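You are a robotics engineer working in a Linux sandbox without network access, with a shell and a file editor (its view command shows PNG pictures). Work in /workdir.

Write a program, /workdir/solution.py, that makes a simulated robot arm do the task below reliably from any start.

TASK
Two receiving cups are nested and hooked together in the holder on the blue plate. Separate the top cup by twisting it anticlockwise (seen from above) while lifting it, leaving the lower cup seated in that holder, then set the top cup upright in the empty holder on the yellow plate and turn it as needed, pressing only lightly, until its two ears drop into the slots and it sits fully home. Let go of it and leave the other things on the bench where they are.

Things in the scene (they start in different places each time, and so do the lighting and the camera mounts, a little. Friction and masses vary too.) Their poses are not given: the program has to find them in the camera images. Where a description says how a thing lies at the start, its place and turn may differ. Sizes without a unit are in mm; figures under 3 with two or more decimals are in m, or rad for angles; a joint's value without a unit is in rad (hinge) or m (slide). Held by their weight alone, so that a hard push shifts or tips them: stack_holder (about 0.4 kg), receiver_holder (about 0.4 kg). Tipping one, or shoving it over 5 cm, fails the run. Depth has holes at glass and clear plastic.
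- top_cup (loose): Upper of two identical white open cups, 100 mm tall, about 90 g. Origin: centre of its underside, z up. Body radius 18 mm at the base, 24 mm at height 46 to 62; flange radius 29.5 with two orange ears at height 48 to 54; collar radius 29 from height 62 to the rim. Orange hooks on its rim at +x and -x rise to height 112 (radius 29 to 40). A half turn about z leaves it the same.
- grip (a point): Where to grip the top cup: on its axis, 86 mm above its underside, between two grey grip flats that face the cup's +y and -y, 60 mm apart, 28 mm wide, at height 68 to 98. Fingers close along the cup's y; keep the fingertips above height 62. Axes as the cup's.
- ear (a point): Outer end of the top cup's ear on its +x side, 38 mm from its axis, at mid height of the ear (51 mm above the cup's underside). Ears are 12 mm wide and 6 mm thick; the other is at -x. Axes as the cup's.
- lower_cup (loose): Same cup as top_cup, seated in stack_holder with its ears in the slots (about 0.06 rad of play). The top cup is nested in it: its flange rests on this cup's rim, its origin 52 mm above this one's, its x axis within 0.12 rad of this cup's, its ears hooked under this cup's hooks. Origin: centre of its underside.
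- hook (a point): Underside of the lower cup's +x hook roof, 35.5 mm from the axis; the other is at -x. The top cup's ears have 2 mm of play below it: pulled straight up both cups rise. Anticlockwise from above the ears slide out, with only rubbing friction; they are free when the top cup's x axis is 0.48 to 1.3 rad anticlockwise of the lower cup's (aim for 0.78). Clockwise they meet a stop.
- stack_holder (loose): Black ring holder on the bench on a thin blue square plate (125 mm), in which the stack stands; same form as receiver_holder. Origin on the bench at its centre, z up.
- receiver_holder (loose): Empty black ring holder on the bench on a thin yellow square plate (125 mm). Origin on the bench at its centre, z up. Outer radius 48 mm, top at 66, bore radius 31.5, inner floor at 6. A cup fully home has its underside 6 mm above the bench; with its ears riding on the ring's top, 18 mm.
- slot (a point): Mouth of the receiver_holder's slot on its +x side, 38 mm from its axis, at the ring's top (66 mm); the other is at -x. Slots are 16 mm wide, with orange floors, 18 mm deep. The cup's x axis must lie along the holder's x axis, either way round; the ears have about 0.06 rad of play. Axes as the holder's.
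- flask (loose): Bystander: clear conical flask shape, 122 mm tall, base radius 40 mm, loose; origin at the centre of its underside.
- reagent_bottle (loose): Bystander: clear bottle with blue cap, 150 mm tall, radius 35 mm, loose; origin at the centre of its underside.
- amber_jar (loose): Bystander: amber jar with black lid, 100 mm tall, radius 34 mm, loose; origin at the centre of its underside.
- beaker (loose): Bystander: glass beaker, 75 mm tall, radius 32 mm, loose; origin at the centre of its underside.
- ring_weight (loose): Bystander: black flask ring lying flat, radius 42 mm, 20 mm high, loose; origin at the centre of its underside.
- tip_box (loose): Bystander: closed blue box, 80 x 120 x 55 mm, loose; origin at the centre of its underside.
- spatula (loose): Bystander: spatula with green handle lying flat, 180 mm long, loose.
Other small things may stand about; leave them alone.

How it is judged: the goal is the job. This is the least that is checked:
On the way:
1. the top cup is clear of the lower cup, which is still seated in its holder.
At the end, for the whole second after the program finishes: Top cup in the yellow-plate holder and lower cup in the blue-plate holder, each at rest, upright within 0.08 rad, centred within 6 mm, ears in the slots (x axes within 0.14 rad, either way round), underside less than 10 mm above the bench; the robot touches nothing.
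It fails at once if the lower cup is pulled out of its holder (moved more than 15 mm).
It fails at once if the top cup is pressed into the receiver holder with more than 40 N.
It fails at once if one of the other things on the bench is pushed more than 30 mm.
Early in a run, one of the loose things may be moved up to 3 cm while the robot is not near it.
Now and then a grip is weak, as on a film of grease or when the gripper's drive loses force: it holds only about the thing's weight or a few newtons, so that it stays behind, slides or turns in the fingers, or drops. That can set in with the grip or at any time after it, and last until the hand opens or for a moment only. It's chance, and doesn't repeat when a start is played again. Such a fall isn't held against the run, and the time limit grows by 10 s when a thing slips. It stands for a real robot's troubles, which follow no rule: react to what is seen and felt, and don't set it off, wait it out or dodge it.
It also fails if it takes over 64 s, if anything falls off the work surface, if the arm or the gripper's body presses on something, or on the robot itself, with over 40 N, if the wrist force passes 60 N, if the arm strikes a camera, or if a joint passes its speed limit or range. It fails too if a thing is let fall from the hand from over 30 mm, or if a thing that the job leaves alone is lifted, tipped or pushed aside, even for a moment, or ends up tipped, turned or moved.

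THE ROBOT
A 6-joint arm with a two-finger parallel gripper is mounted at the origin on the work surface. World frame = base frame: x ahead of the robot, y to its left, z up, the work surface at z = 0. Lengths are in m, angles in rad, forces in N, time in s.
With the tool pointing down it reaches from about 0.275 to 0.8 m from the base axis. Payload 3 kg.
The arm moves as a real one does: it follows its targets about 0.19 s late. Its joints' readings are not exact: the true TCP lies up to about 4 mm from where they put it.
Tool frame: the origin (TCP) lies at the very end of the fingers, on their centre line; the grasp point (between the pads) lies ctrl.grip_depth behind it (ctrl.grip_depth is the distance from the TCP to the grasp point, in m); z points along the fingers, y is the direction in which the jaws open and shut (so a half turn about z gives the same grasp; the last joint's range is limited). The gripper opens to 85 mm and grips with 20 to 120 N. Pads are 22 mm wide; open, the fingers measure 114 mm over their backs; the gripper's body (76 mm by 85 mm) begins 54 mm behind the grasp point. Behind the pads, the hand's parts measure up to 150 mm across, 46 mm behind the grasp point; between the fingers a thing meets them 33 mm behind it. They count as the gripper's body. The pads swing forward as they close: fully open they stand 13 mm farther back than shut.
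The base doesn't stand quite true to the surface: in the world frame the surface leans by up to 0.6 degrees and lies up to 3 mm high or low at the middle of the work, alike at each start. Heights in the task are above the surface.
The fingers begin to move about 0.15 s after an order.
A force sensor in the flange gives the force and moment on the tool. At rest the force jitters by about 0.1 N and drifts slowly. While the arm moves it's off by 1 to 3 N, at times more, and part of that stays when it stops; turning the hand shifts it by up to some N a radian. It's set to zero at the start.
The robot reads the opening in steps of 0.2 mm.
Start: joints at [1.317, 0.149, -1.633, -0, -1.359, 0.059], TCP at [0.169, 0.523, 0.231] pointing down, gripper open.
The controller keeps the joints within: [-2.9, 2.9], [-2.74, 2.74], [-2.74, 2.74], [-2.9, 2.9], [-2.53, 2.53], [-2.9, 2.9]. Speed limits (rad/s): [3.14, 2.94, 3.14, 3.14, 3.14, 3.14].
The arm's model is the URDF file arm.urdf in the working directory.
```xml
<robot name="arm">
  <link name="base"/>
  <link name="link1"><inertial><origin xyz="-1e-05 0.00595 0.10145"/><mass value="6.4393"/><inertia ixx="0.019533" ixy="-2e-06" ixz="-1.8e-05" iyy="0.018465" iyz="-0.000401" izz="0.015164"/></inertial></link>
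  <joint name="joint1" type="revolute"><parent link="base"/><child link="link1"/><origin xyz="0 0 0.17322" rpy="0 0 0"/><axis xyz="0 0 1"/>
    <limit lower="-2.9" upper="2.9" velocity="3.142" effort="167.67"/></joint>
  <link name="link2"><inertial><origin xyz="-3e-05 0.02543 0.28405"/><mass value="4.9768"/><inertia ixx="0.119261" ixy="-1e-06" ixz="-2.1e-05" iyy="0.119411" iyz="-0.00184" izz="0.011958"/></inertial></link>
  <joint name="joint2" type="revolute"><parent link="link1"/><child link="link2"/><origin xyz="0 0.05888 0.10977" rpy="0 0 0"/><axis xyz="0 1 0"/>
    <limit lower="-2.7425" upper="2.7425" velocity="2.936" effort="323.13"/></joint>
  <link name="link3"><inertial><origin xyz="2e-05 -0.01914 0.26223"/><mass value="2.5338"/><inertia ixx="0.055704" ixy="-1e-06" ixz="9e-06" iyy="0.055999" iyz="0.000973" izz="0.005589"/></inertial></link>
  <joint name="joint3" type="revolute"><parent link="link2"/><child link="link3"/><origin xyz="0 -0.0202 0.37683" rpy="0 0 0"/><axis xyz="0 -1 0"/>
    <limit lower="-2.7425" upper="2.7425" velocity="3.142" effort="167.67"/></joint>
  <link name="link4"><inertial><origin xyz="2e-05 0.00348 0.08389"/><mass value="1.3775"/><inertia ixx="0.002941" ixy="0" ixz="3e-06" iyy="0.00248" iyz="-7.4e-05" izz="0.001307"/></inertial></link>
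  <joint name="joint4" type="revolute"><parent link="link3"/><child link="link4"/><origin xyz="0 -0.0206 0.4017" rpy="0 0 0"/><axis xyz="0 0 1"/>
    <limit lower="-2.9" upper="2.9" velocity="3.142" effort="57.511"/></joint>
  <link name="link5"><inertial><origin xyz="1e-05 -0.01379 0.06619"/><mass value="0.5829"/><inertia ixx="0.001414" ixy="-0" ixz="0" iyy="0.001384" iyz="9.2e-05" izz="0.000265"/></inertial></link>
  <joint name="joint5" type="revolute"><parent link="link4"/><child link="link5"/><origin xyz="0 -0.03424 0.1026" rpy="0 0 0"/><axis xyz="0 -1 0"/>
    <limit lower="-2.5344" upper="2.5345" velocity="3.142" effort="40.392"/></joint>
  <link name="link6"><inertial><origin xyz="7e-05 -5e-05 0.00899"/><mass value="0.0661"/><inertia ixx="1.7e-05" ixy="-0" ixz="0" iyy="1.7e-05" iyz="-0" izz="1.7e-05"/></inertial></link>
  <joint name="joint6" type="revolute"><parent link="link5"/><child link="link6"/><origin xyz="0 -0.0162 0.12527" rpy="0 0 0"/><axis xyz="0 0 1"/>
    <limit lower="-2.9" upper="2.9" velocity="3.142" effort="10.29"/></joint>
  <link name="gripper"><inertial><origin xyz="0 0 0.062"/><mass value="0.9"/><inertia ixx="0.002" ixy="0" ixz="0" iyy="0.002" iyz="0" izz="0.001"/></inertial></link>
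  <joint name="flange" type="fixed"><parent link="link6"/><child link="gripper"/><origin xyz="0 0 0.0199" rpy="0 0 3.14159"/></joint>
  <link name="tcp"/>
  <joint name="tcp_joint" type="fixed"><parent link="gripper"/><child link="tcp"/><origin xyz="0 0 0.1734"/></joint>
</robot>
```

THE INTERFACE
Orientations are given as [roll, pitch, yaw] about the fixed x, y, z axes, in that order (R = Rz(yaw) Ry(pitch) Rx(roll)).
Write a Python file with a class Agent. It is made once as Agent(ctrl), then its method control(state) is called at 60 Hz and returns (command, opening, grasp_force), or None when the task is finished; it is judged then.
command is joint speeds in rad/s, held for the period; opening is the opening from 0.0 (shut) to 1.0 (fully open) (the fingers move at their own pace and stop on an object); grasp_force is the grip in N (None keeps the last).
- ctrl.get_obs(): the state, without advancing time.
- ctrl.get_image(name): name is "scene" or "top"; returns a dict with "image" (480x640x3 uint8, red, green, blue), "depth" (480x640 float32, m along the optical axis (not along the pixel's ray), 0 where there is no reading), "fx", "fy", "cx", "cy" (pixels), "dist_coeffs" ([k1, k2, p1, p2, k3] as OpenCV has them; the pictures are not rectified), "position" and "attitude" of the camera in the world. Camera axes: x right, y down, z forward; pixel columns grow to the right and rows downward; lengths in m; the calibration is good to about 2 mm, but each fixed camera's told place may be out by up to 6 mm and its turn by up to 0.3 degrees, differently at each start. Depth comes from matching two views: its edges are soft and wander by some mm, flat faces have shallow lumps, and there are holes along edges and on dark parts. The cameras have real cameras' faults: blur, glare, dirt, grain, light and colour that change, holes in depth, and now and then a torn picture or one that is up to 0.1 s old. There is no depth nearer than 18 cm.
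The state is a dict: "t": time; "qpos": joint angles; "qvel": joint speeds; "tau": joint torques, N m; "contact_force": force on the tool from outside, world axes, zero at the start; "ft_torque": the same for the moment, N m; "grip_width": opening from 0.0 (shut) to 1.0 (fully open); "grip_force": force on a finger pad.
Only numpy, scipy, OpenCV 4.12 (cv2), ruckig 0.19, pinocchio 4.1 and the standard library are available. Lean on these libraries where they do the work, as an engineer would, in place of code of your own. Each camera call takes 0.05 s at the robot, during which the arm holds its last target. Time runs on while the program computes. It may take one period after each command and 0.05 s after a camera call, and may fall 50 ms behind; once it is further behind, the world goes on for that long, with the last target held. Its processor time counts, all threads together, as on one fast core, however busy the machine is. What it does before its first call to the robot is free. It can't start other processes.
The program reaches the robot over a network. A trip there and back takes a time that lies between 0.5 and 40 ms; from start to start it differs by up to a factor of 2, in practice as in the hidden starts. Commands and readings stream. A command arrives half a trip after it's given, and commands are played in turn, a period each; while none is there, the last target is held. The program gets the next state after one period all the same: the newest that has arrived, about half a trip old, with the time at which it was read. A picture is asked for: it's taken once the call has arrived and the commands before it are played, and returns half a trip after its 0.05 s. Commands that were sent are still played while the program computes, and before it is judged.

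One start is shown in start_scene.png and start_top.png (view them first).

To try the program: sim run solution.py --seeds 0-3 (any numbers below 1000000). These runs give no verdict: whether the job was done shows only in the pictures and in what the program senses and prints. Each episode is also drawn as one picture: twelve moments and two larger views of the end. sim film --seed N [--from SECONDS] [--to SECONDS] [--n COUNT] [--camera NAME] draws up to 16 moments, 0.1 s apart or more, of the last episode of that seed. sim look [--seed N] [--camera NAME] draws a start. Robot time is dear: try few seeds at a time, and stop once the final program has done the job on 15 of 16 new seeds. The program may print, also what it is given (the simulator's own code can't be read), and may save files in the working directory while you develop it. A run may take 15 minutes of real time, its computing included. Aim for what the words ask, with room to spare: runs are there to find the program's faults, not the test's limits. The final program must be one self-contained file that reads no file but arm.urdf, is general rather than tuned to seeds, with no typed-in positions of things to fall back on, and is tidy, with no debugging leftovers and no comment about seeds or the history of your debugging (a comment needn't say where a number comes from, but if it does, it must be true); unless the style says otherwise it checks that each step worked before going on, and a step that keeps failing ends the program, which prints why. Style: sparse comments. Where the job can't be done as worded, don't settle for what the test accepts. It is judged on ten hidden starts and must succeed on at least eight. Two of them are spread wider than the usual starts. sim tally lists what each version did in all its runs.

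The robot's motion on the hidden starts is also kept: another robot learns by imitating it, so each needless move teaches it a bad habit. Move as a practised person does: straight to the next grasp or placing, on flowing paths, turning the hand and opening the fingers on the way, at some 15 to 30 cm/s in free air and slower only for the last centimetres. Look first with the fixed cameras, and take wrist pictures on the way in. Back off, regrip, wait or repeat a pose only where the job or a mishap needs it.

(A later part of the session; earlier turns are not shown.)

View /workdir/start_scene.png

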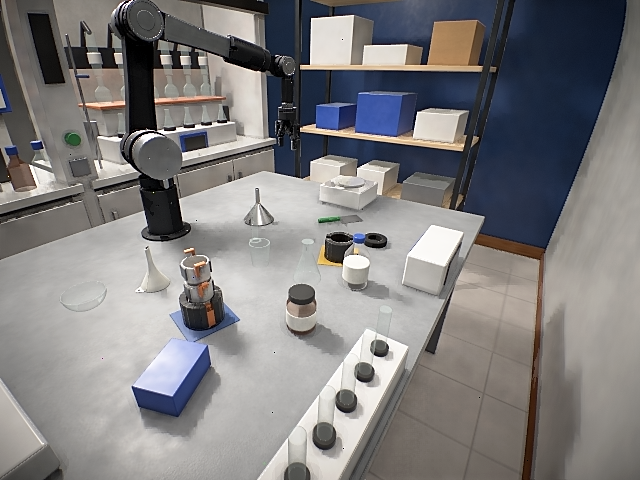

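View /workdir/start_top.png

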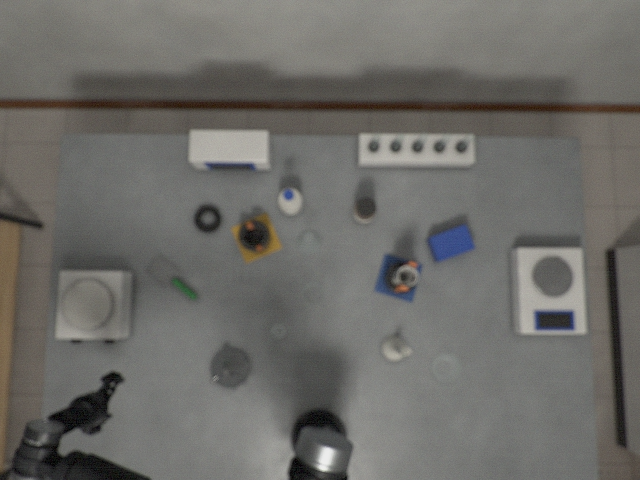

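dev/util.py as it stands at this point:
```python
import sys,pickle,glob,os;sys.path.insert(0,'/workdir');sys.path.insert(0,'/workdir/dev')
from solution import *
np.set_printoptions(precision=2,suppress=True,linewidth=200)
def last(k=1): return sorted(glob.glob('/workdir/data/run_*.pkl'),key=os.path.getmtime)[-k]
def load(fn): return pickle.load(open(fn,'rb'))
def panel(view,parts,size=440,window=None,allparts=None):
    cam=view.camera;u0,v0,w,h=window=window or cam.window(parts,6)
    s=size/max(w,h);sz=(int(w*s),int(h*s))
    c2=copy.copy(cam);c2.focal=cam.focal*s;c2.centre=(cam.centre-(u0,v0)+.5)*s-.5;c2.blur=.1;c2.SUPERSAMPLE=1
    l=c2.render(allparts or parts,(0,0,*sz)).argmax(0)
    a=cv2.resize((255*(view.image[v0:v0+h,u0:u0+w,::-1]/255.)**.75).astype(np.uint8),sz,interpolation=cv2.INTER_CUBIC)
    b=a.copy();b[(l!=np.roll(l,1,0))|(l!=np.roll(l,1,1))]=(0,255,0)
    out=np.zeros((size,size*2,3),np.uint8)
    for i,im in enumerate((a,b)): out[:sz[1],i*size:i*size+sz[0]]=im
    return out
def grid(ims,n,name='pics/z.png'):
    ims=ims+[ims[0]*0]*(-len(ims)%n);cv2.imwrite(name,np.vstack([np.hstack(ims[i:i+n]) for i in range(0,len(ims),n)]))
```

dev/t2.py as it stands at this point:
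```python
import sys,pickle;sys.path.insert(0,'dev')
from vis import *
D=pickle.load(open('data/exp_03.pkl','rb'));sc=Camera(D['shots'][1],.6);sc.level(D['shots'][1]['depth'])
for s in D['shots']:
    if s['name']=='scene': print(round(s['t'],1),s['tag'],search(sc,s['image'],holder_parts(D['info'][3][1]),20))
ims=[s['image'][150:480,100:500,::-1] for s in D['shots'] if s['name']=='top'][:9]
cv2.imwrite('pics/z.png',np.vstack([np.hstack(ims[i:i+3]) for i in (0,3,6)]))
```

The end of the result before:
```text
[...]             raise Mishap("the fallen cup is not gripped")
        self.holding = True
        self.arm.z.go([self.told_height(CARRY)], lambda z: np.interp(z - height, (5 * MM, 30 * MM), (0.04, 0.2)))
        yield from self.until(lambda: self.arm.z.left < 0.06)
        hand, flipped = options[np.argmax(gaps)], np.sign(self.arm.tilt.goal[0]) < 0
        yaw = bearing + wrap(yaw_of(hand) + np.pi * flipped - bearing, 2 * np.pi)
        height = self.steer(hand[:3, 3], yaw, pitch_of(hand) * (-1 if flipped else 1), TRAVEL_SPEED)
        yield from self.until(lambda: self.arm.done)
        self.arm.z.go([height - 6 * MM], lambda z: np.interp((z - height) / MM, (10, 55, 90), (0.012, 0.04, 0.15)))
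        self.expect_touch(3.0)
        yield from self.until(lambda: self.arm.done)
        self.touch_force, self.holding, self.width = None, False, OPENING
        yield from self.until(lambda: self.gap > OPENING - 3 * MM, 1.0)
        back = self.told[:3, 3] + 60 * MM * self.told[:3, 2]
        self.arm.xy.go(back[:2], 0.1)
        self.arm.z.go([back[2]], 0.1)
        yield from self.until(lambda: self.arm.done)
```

```bash
cd /workdir && export OMP_NUM_THREADS=1 OPENBLAS_NUM_THREADS=1; md5sum solution.py; sim run solution.py --seeds 100-103
```

```text
f22b641293dafca485d06555d6fe4bf3  solution.py
seed 100: ran (14.47 s, 0.1 s of it while the program computed)
  peaks (forces smoothed over 0.04 s; joint_speed as a share of its limit): {'wrist_N': 13.28, 'joint_speed': 0.39}
  printed:
    The grip has gone slack; gripping again.
    The top cup is home in the receiver.
seed 101: ran (14.33 s, 0.09 s of it while the program computed)
  peaks (forces smoothed over 0.04 s; joint_speed as a share of its limit): {'wrist_N': 14.92, 'joint_speed': 0.4}
  printed:
    The top cup is home in the receiver.
seed 102: ran (13.22 s, 0.09 s of it while the program computed)
  peaks (forces smoothed over 0.04 s; joint_speed as a share of its limit): {'wrist_N': 12.72, 'joint_speed': 0.39}
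  printed:
    The top cup is home in the receiver.
seed 103: ran (15.06 s, 0.1 s of it while the program computed)
  peaks (forces smoothed over 0.04 s; joint_speed as a share of its limit): {'wrist_N': 14.4, 'joint_speed': 0.52}
  printed:
    The cup rests on the ring; realigning.
    The top cup is home in the receiver.
seed 100 drawn, picture: /workdir/pics/film_66_100.png
seed 101 drawn, picture: /workdir/pics/film_66_101.png
seed 102 drawn, picture: /workdir/pics/film_66_102.png
seed 103 drawn, picture: /workdir/pics/film_66_103.png
4 run
```

```bash
cd /workdir && export OMP_NUM_THREADS=1 OPENBLAS_NUM_THREADS=1; cat > dev/ends.py <<'E'
import sys,glob,os,cv2,numpy as np
ims=[]
for sd in sys.argv[1:]:
    f=sorted(glob.glob(f'pics/film_*_{sd}.png'),key=os.path.getmtime)[-1];im=cv2.imread(f)
    a=cv2.resize(im[675+130:675+360,600+120:600+440],None,fx=2.8,fy=2.8,interpolation=cv2.INTER_CUBIC)
    cv2.putText(a,sd,(5,30),0,1,(0,0,255),2);ims.append(a)
ims+=[ims[0]*0]*(len(ims)%2)
cv2.imwrite('pics/z.png',np.vstack([np.hstack(ims[i:i+2]) for i in range(0,len(ims),2)]))
E
python3 dev/ends.py 100 101 102 103
```

View /workdir/pics/z.png

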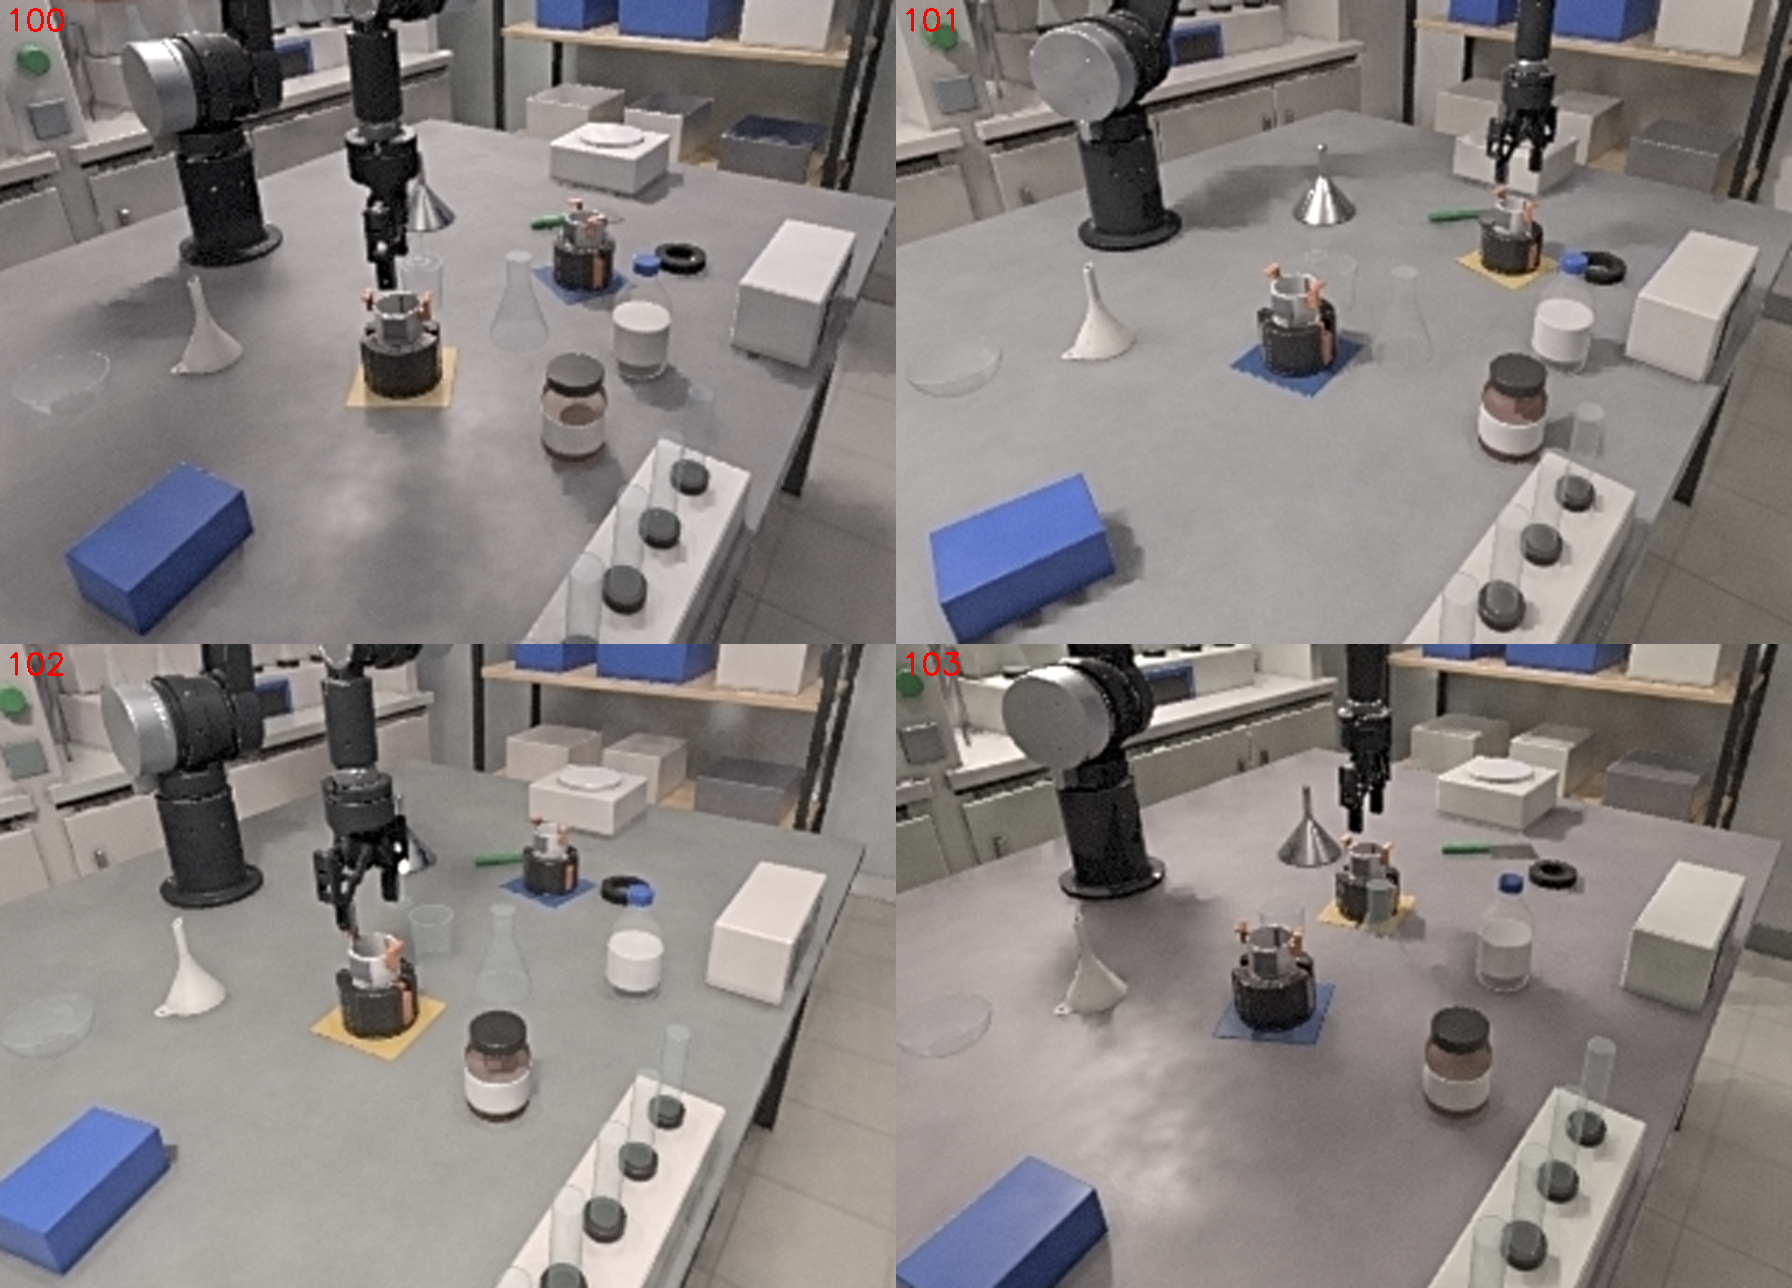

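```bash
cd /workdir && export OMP_NUM_THREADS=1 OPENBLAS_NUM_THREADS=1; sim run solution.py --seeds 104-109 | grep -v drawn; python3 dev/ends.py 104 105 106 107 108 109; sim tally | tail -2
```

View /workdir/pics/z.png

```text
seed 104: ran (14.06 s)
  peaks (forces smoothed over 0.04 s; joint_speed as a share of its limit): {'wrist_N': 12.26, 'joint_speed': 0.4}
  printed:
    The top cup is home in the receiver.
seed 105: ran (16.65 s, 0.08 s of it while the program computed)
  peaks (forces smoothed over 0.04 s; joint_speed as a share of its limit): {'wrist_N': 10.22, 'joint_speed': 0.4}
  printed:
    The grip has gone slack; gripping again.
    The grip has gone slack; gripping again.
    The top cup is home in the receiver.
seed 106: ran (15.75 s, 0.06 s of it while the program computed)
  peaks (forces smoothed over 0.04 s; joint_speed as a share of its limit): {'wrist_N': 13.19, 'joint_speed': 0.44}
  printed:
    The cup rests on the ring; realigning.
    The top cup is home in the receiver.
seed 107: ran (16.9 s, 0.09 s of it while the program computed)
  peaks (forces smoothed over 0.04 s; joint_speed as a share of its limit): {'wrist_N': 13.56, 'joint_speed': 0.4}
  printed:
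    The cup rests on the ring; realigning.
    The top cup is home in the receiver.
seed 108: ran (13.34 s, 0.08 s of it while the program computed)
  peaks (forces smoothed over 0.04 s; joint_speed as a share of its limit): {'wrist_N': 14.34, 'joint_speed': 0.4}
  printed:
    The top cup is home in the receiver.
seed 109: ran (16.27 s, 0.1 s of it while the program computed)
  peaks (forces smoothed over 0.04 s; joint_speed as a share of its limit): {'wrist_N': 10.54, 'joint_speed': 0.39}
  printed:
    The grip has gone slack; gripping again.
    The top cup is home in the receiver.
6 run
version 24, dev/logged.py: 1 runs, on seeds 29; peak wrist force 12 N, highest fall 0 mm, largest shift of a thing to be left alone 3 mm
version 25, solution.py as it stands: 10 runs, on seeds 100-109; peak wrist force 15 N, highest fall 0 mm, largest shift of a thing to be left alone 3 mm
```

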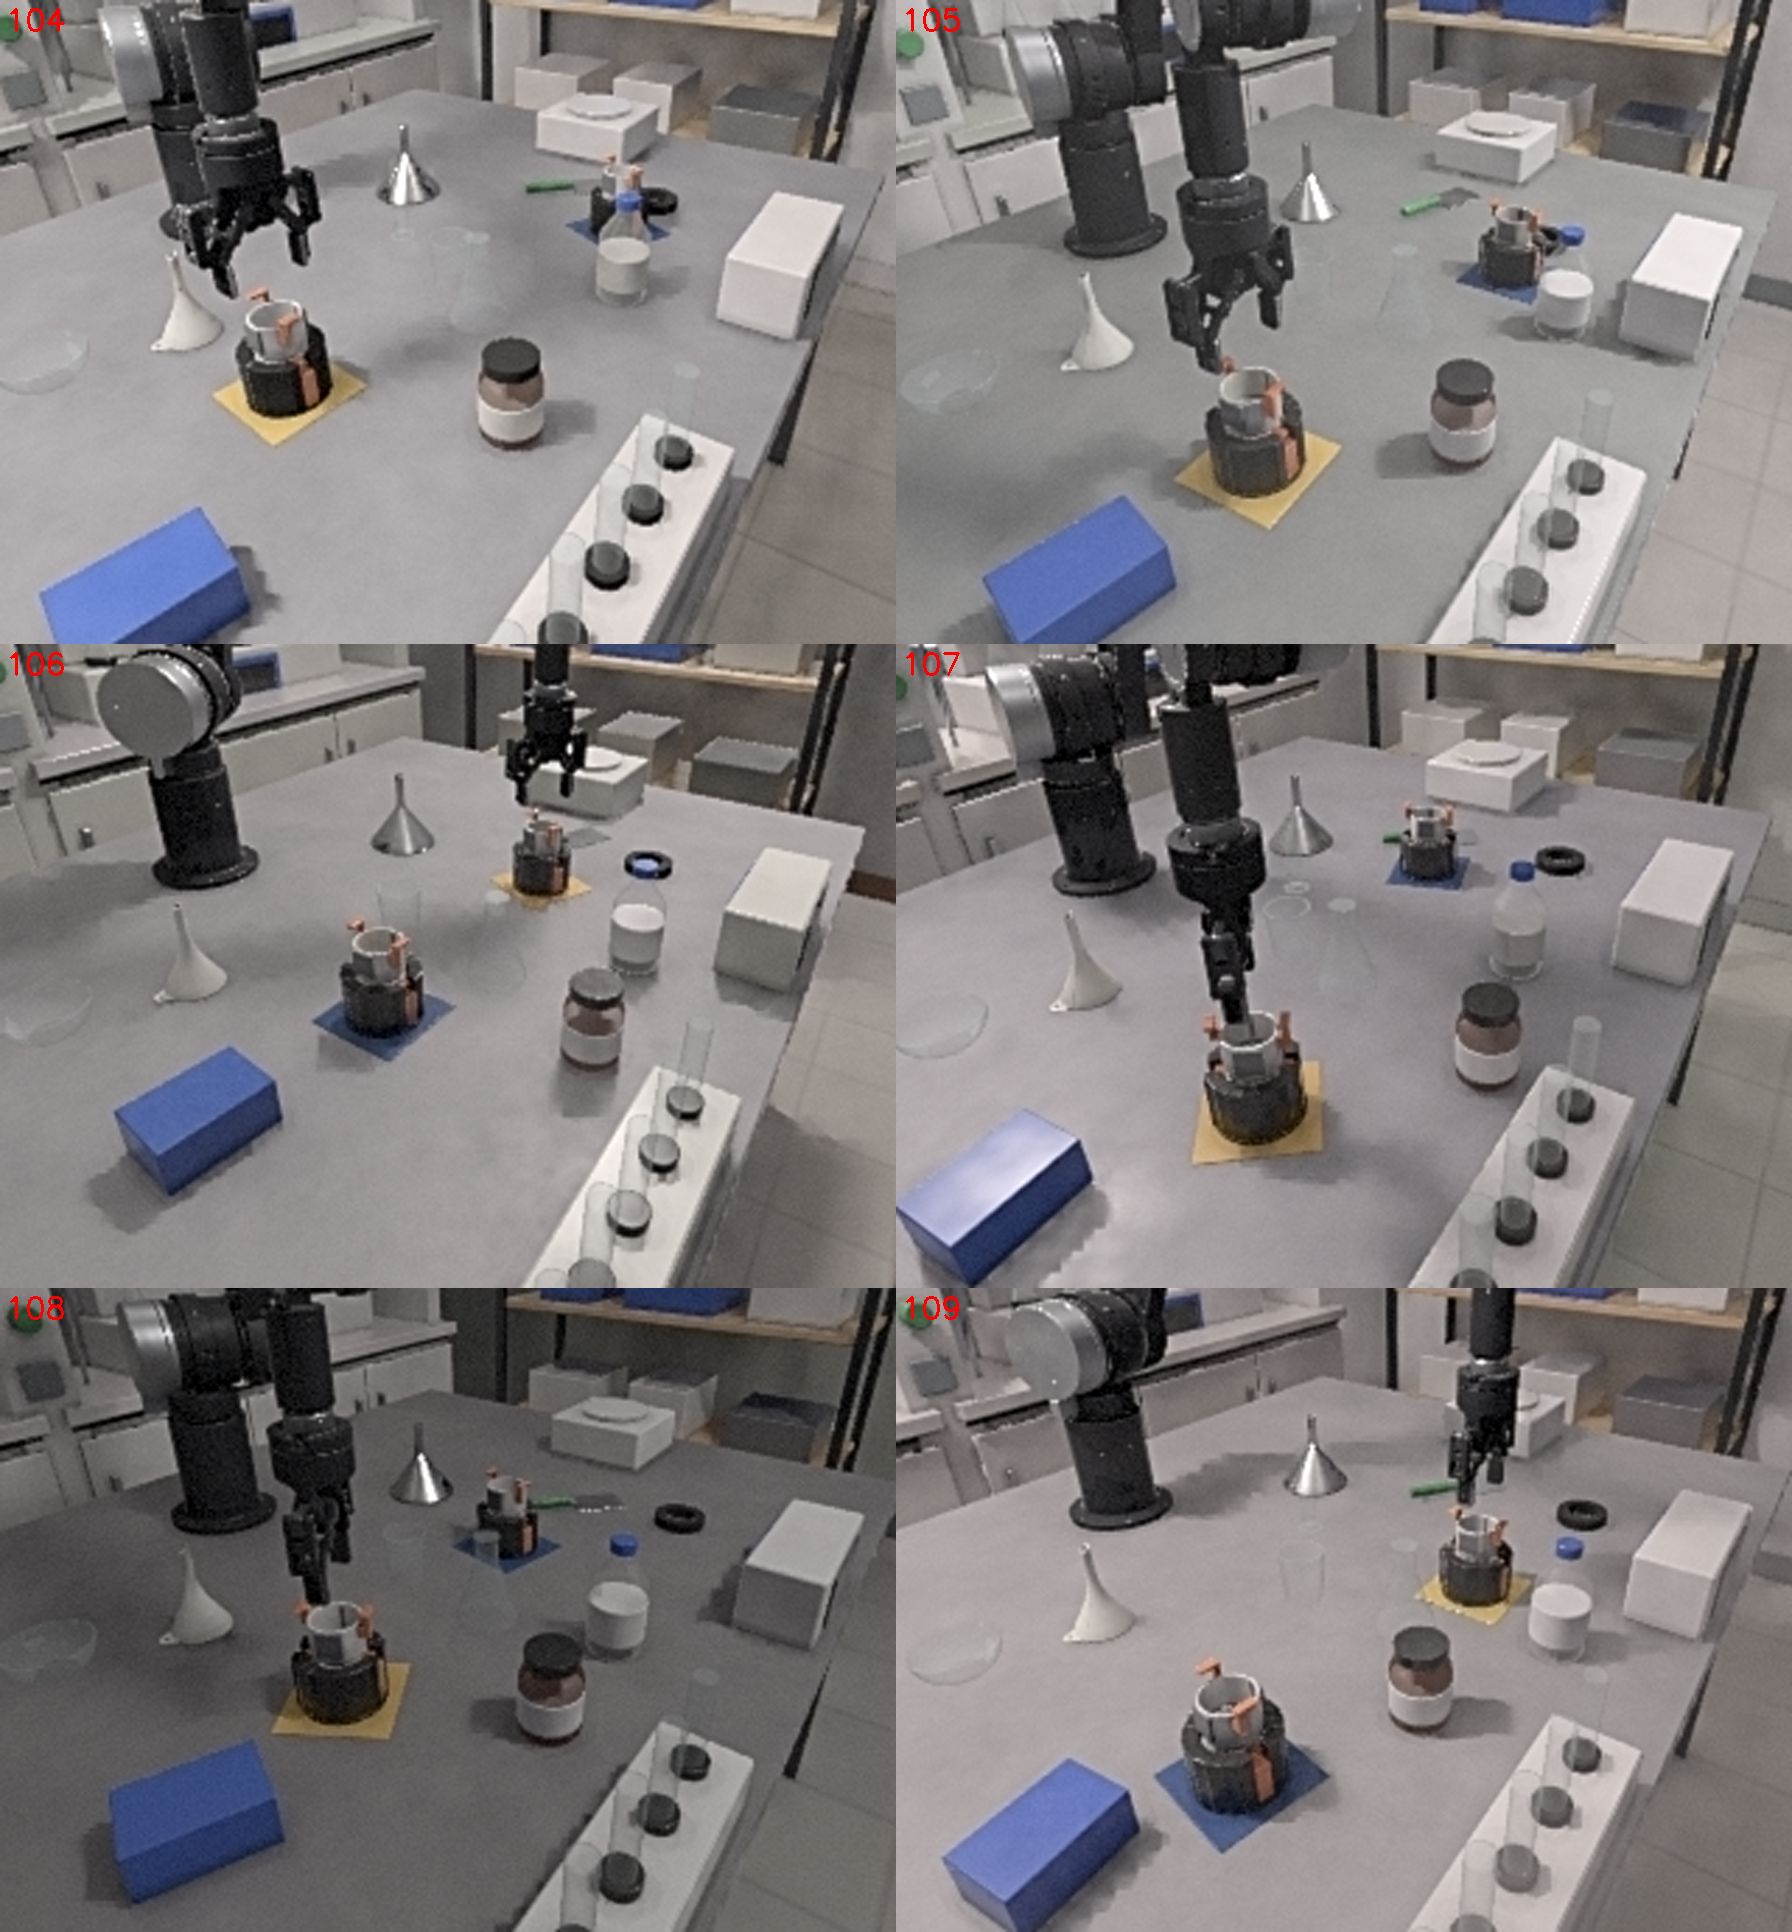

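```bash
cd /workdir && export OMP_NUM_THREADS=1 OPENBLAS_NUM_THREADS=1; python3 - <<'E'
import sys;sys.path.insert(0,'dev')
from util import *
for k in range(1,13):
    L=load(last(k))['log']
    for a,b in zip(L,L[1:]):
        if b['tag']=='regrip' and a['tag']!='regrip': print(last(k)[-16:],'t %.1f force %.1f gap %.1f'%(b['t'],b['grip_force'],b['grip_width']*85))
E
sim run solution.py --seeds 110-115 | grep -v drawn; python3 dev/ends.py 110 111 112 113 114 115; sim tally | tail -14; md5sum solution.py
```

View /workdir/pics/z.png

```text
221207885856.pkl t 4.5 force 6.8 gap 59.6
220959095654.pkl t 5.6 force 3.4 gap 59.6
220702142023.pkl t 5.7 force 29.9 gap 59.6
seed 110: ran (14.32 s, 0.09 s of it while the program computed)
  peaks (forces smoothed over 0.04 s; joint_speed as a share of its limit): {'wrist_N': 10.18, 'joint_speed': 0.4}
  printed:
    The top cup is home in the receiver.
seed 111: ran (14.66 s, 0.07 s of it while the program computed)
  peaks (forces smoothed over 0.04 s; joint_speed as a share of its limit): {'wrist_N': 16.04, 'joint_speed': 0.4}
  printed:
    The cup rests on the ring; realigning.
    The top cup is home in the receiver.
seed 112: ran (13.27 s, 0.09 s of it while the program computed)
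  peaks (forces smoothed over 0.04 s; joint_speed as a share of its limit): {'wrist_N': 14.49, 'joint_speed': 0.4}
  printed:
    The top cup is home in the receiver.
seed 113: ran (14.77 s)
  peaks (forces smoothed over 0.04 s; joint_speed as a share of its limit): {'wrist_N': 13.16, 'joint_speed': 0.39}
  printed:
    The grip has gone slack; gripping again.
    The top cup is home in the receiver.
seed 114: ran (16.27 s, 0.11 s of it while the program computed)
  peaks (forces smoothed over 0.04 s; joint_speed as a share of its limit): {'wrist_N': 13.58, 'joint_speed': 0.39}
  printed:
    The grip has gone slack; gripping again.
    The top cup is home in the receiver.
seed 115: ran (15.72 s, 0.09 s of it while the program computed)
  peaks (forces smoothed over 0.04 s; joint_speed as a share of its limit): {'wrist_N': 12.09, 'joint_speed': 0.4}
  printed:
    The top cup is home in the receiver.
6 run
versions 1-13: 51 runs
version 14, dev/logged.py: 1 runs, on seeds 23; peak wrist force 14 N, highest fall 0 mm, largest shift of a thing to be left alone 3 mm
version 15, dev/logged.py: 1 runs, on seeds 24; peak wrist force 16 N, highest fall 0 mm, largest shift of a thing to be left alone 6 mm
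version 16, dev/logged.py: 1 runs, on seeds 24; peak wrist force 16 N, highest fall 0 mm, largest shift of a thing to be left alone 193 mm
version 17, dev/logged.py: 1 runs, on seeds 24; peak wrist force 16 N, highest fall 0 mm, largest shift of a thing to be left alone 8 mm
version 18, dev/logged.py: 1 runs, on seeds 24; peak wrist force 16 N, highest fall 1 mm, largest shift of a thing to be left alone 6 mm
version 19, dev/logged.py: 1 runs, on seeds 25; peak wrist force 16 N, highest fall 0 mm, largest shift of a thing to be left alone 0 mm
version 20, dev/logged.py: 1 runs, on seeds 26; peak wrist force 10 N, highest fall 0 mm, largest shift of a thing to be left alone 2 mm
version 21, dev/logged.py: 1 runs, on seeds 27; peak wrist force 17 N, highest fall 0 mm, largest shift of a thing to be left alone 0 mm
version 22, dev/logged.py: 1 runs, on seeds 27; peak wrist force 10 N, highest fall 0 mm, largest shift of a thing to be left alone 0 mm
version 23, dev/logged.py: 1 runs, on seeds 28; peak wrist force 14 N, highest fall 1 mm, largest shift of a thing to be left alone 7 mm
version 24, dev/logged.py: 1 runs, on seeds 29; peak wrist force 12 N, highest fall 0 mm, largest shift of a thing to be left alone 3 mm
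version 25, solution.py as it stands: 16 runs, on seeds 100-115; peak wrist force 16 N, highest fall 0 mm, largest shift of a thing to be left alone 4 mm
f22b641293dafca485d06555d6fe4bf3  solution.py
```

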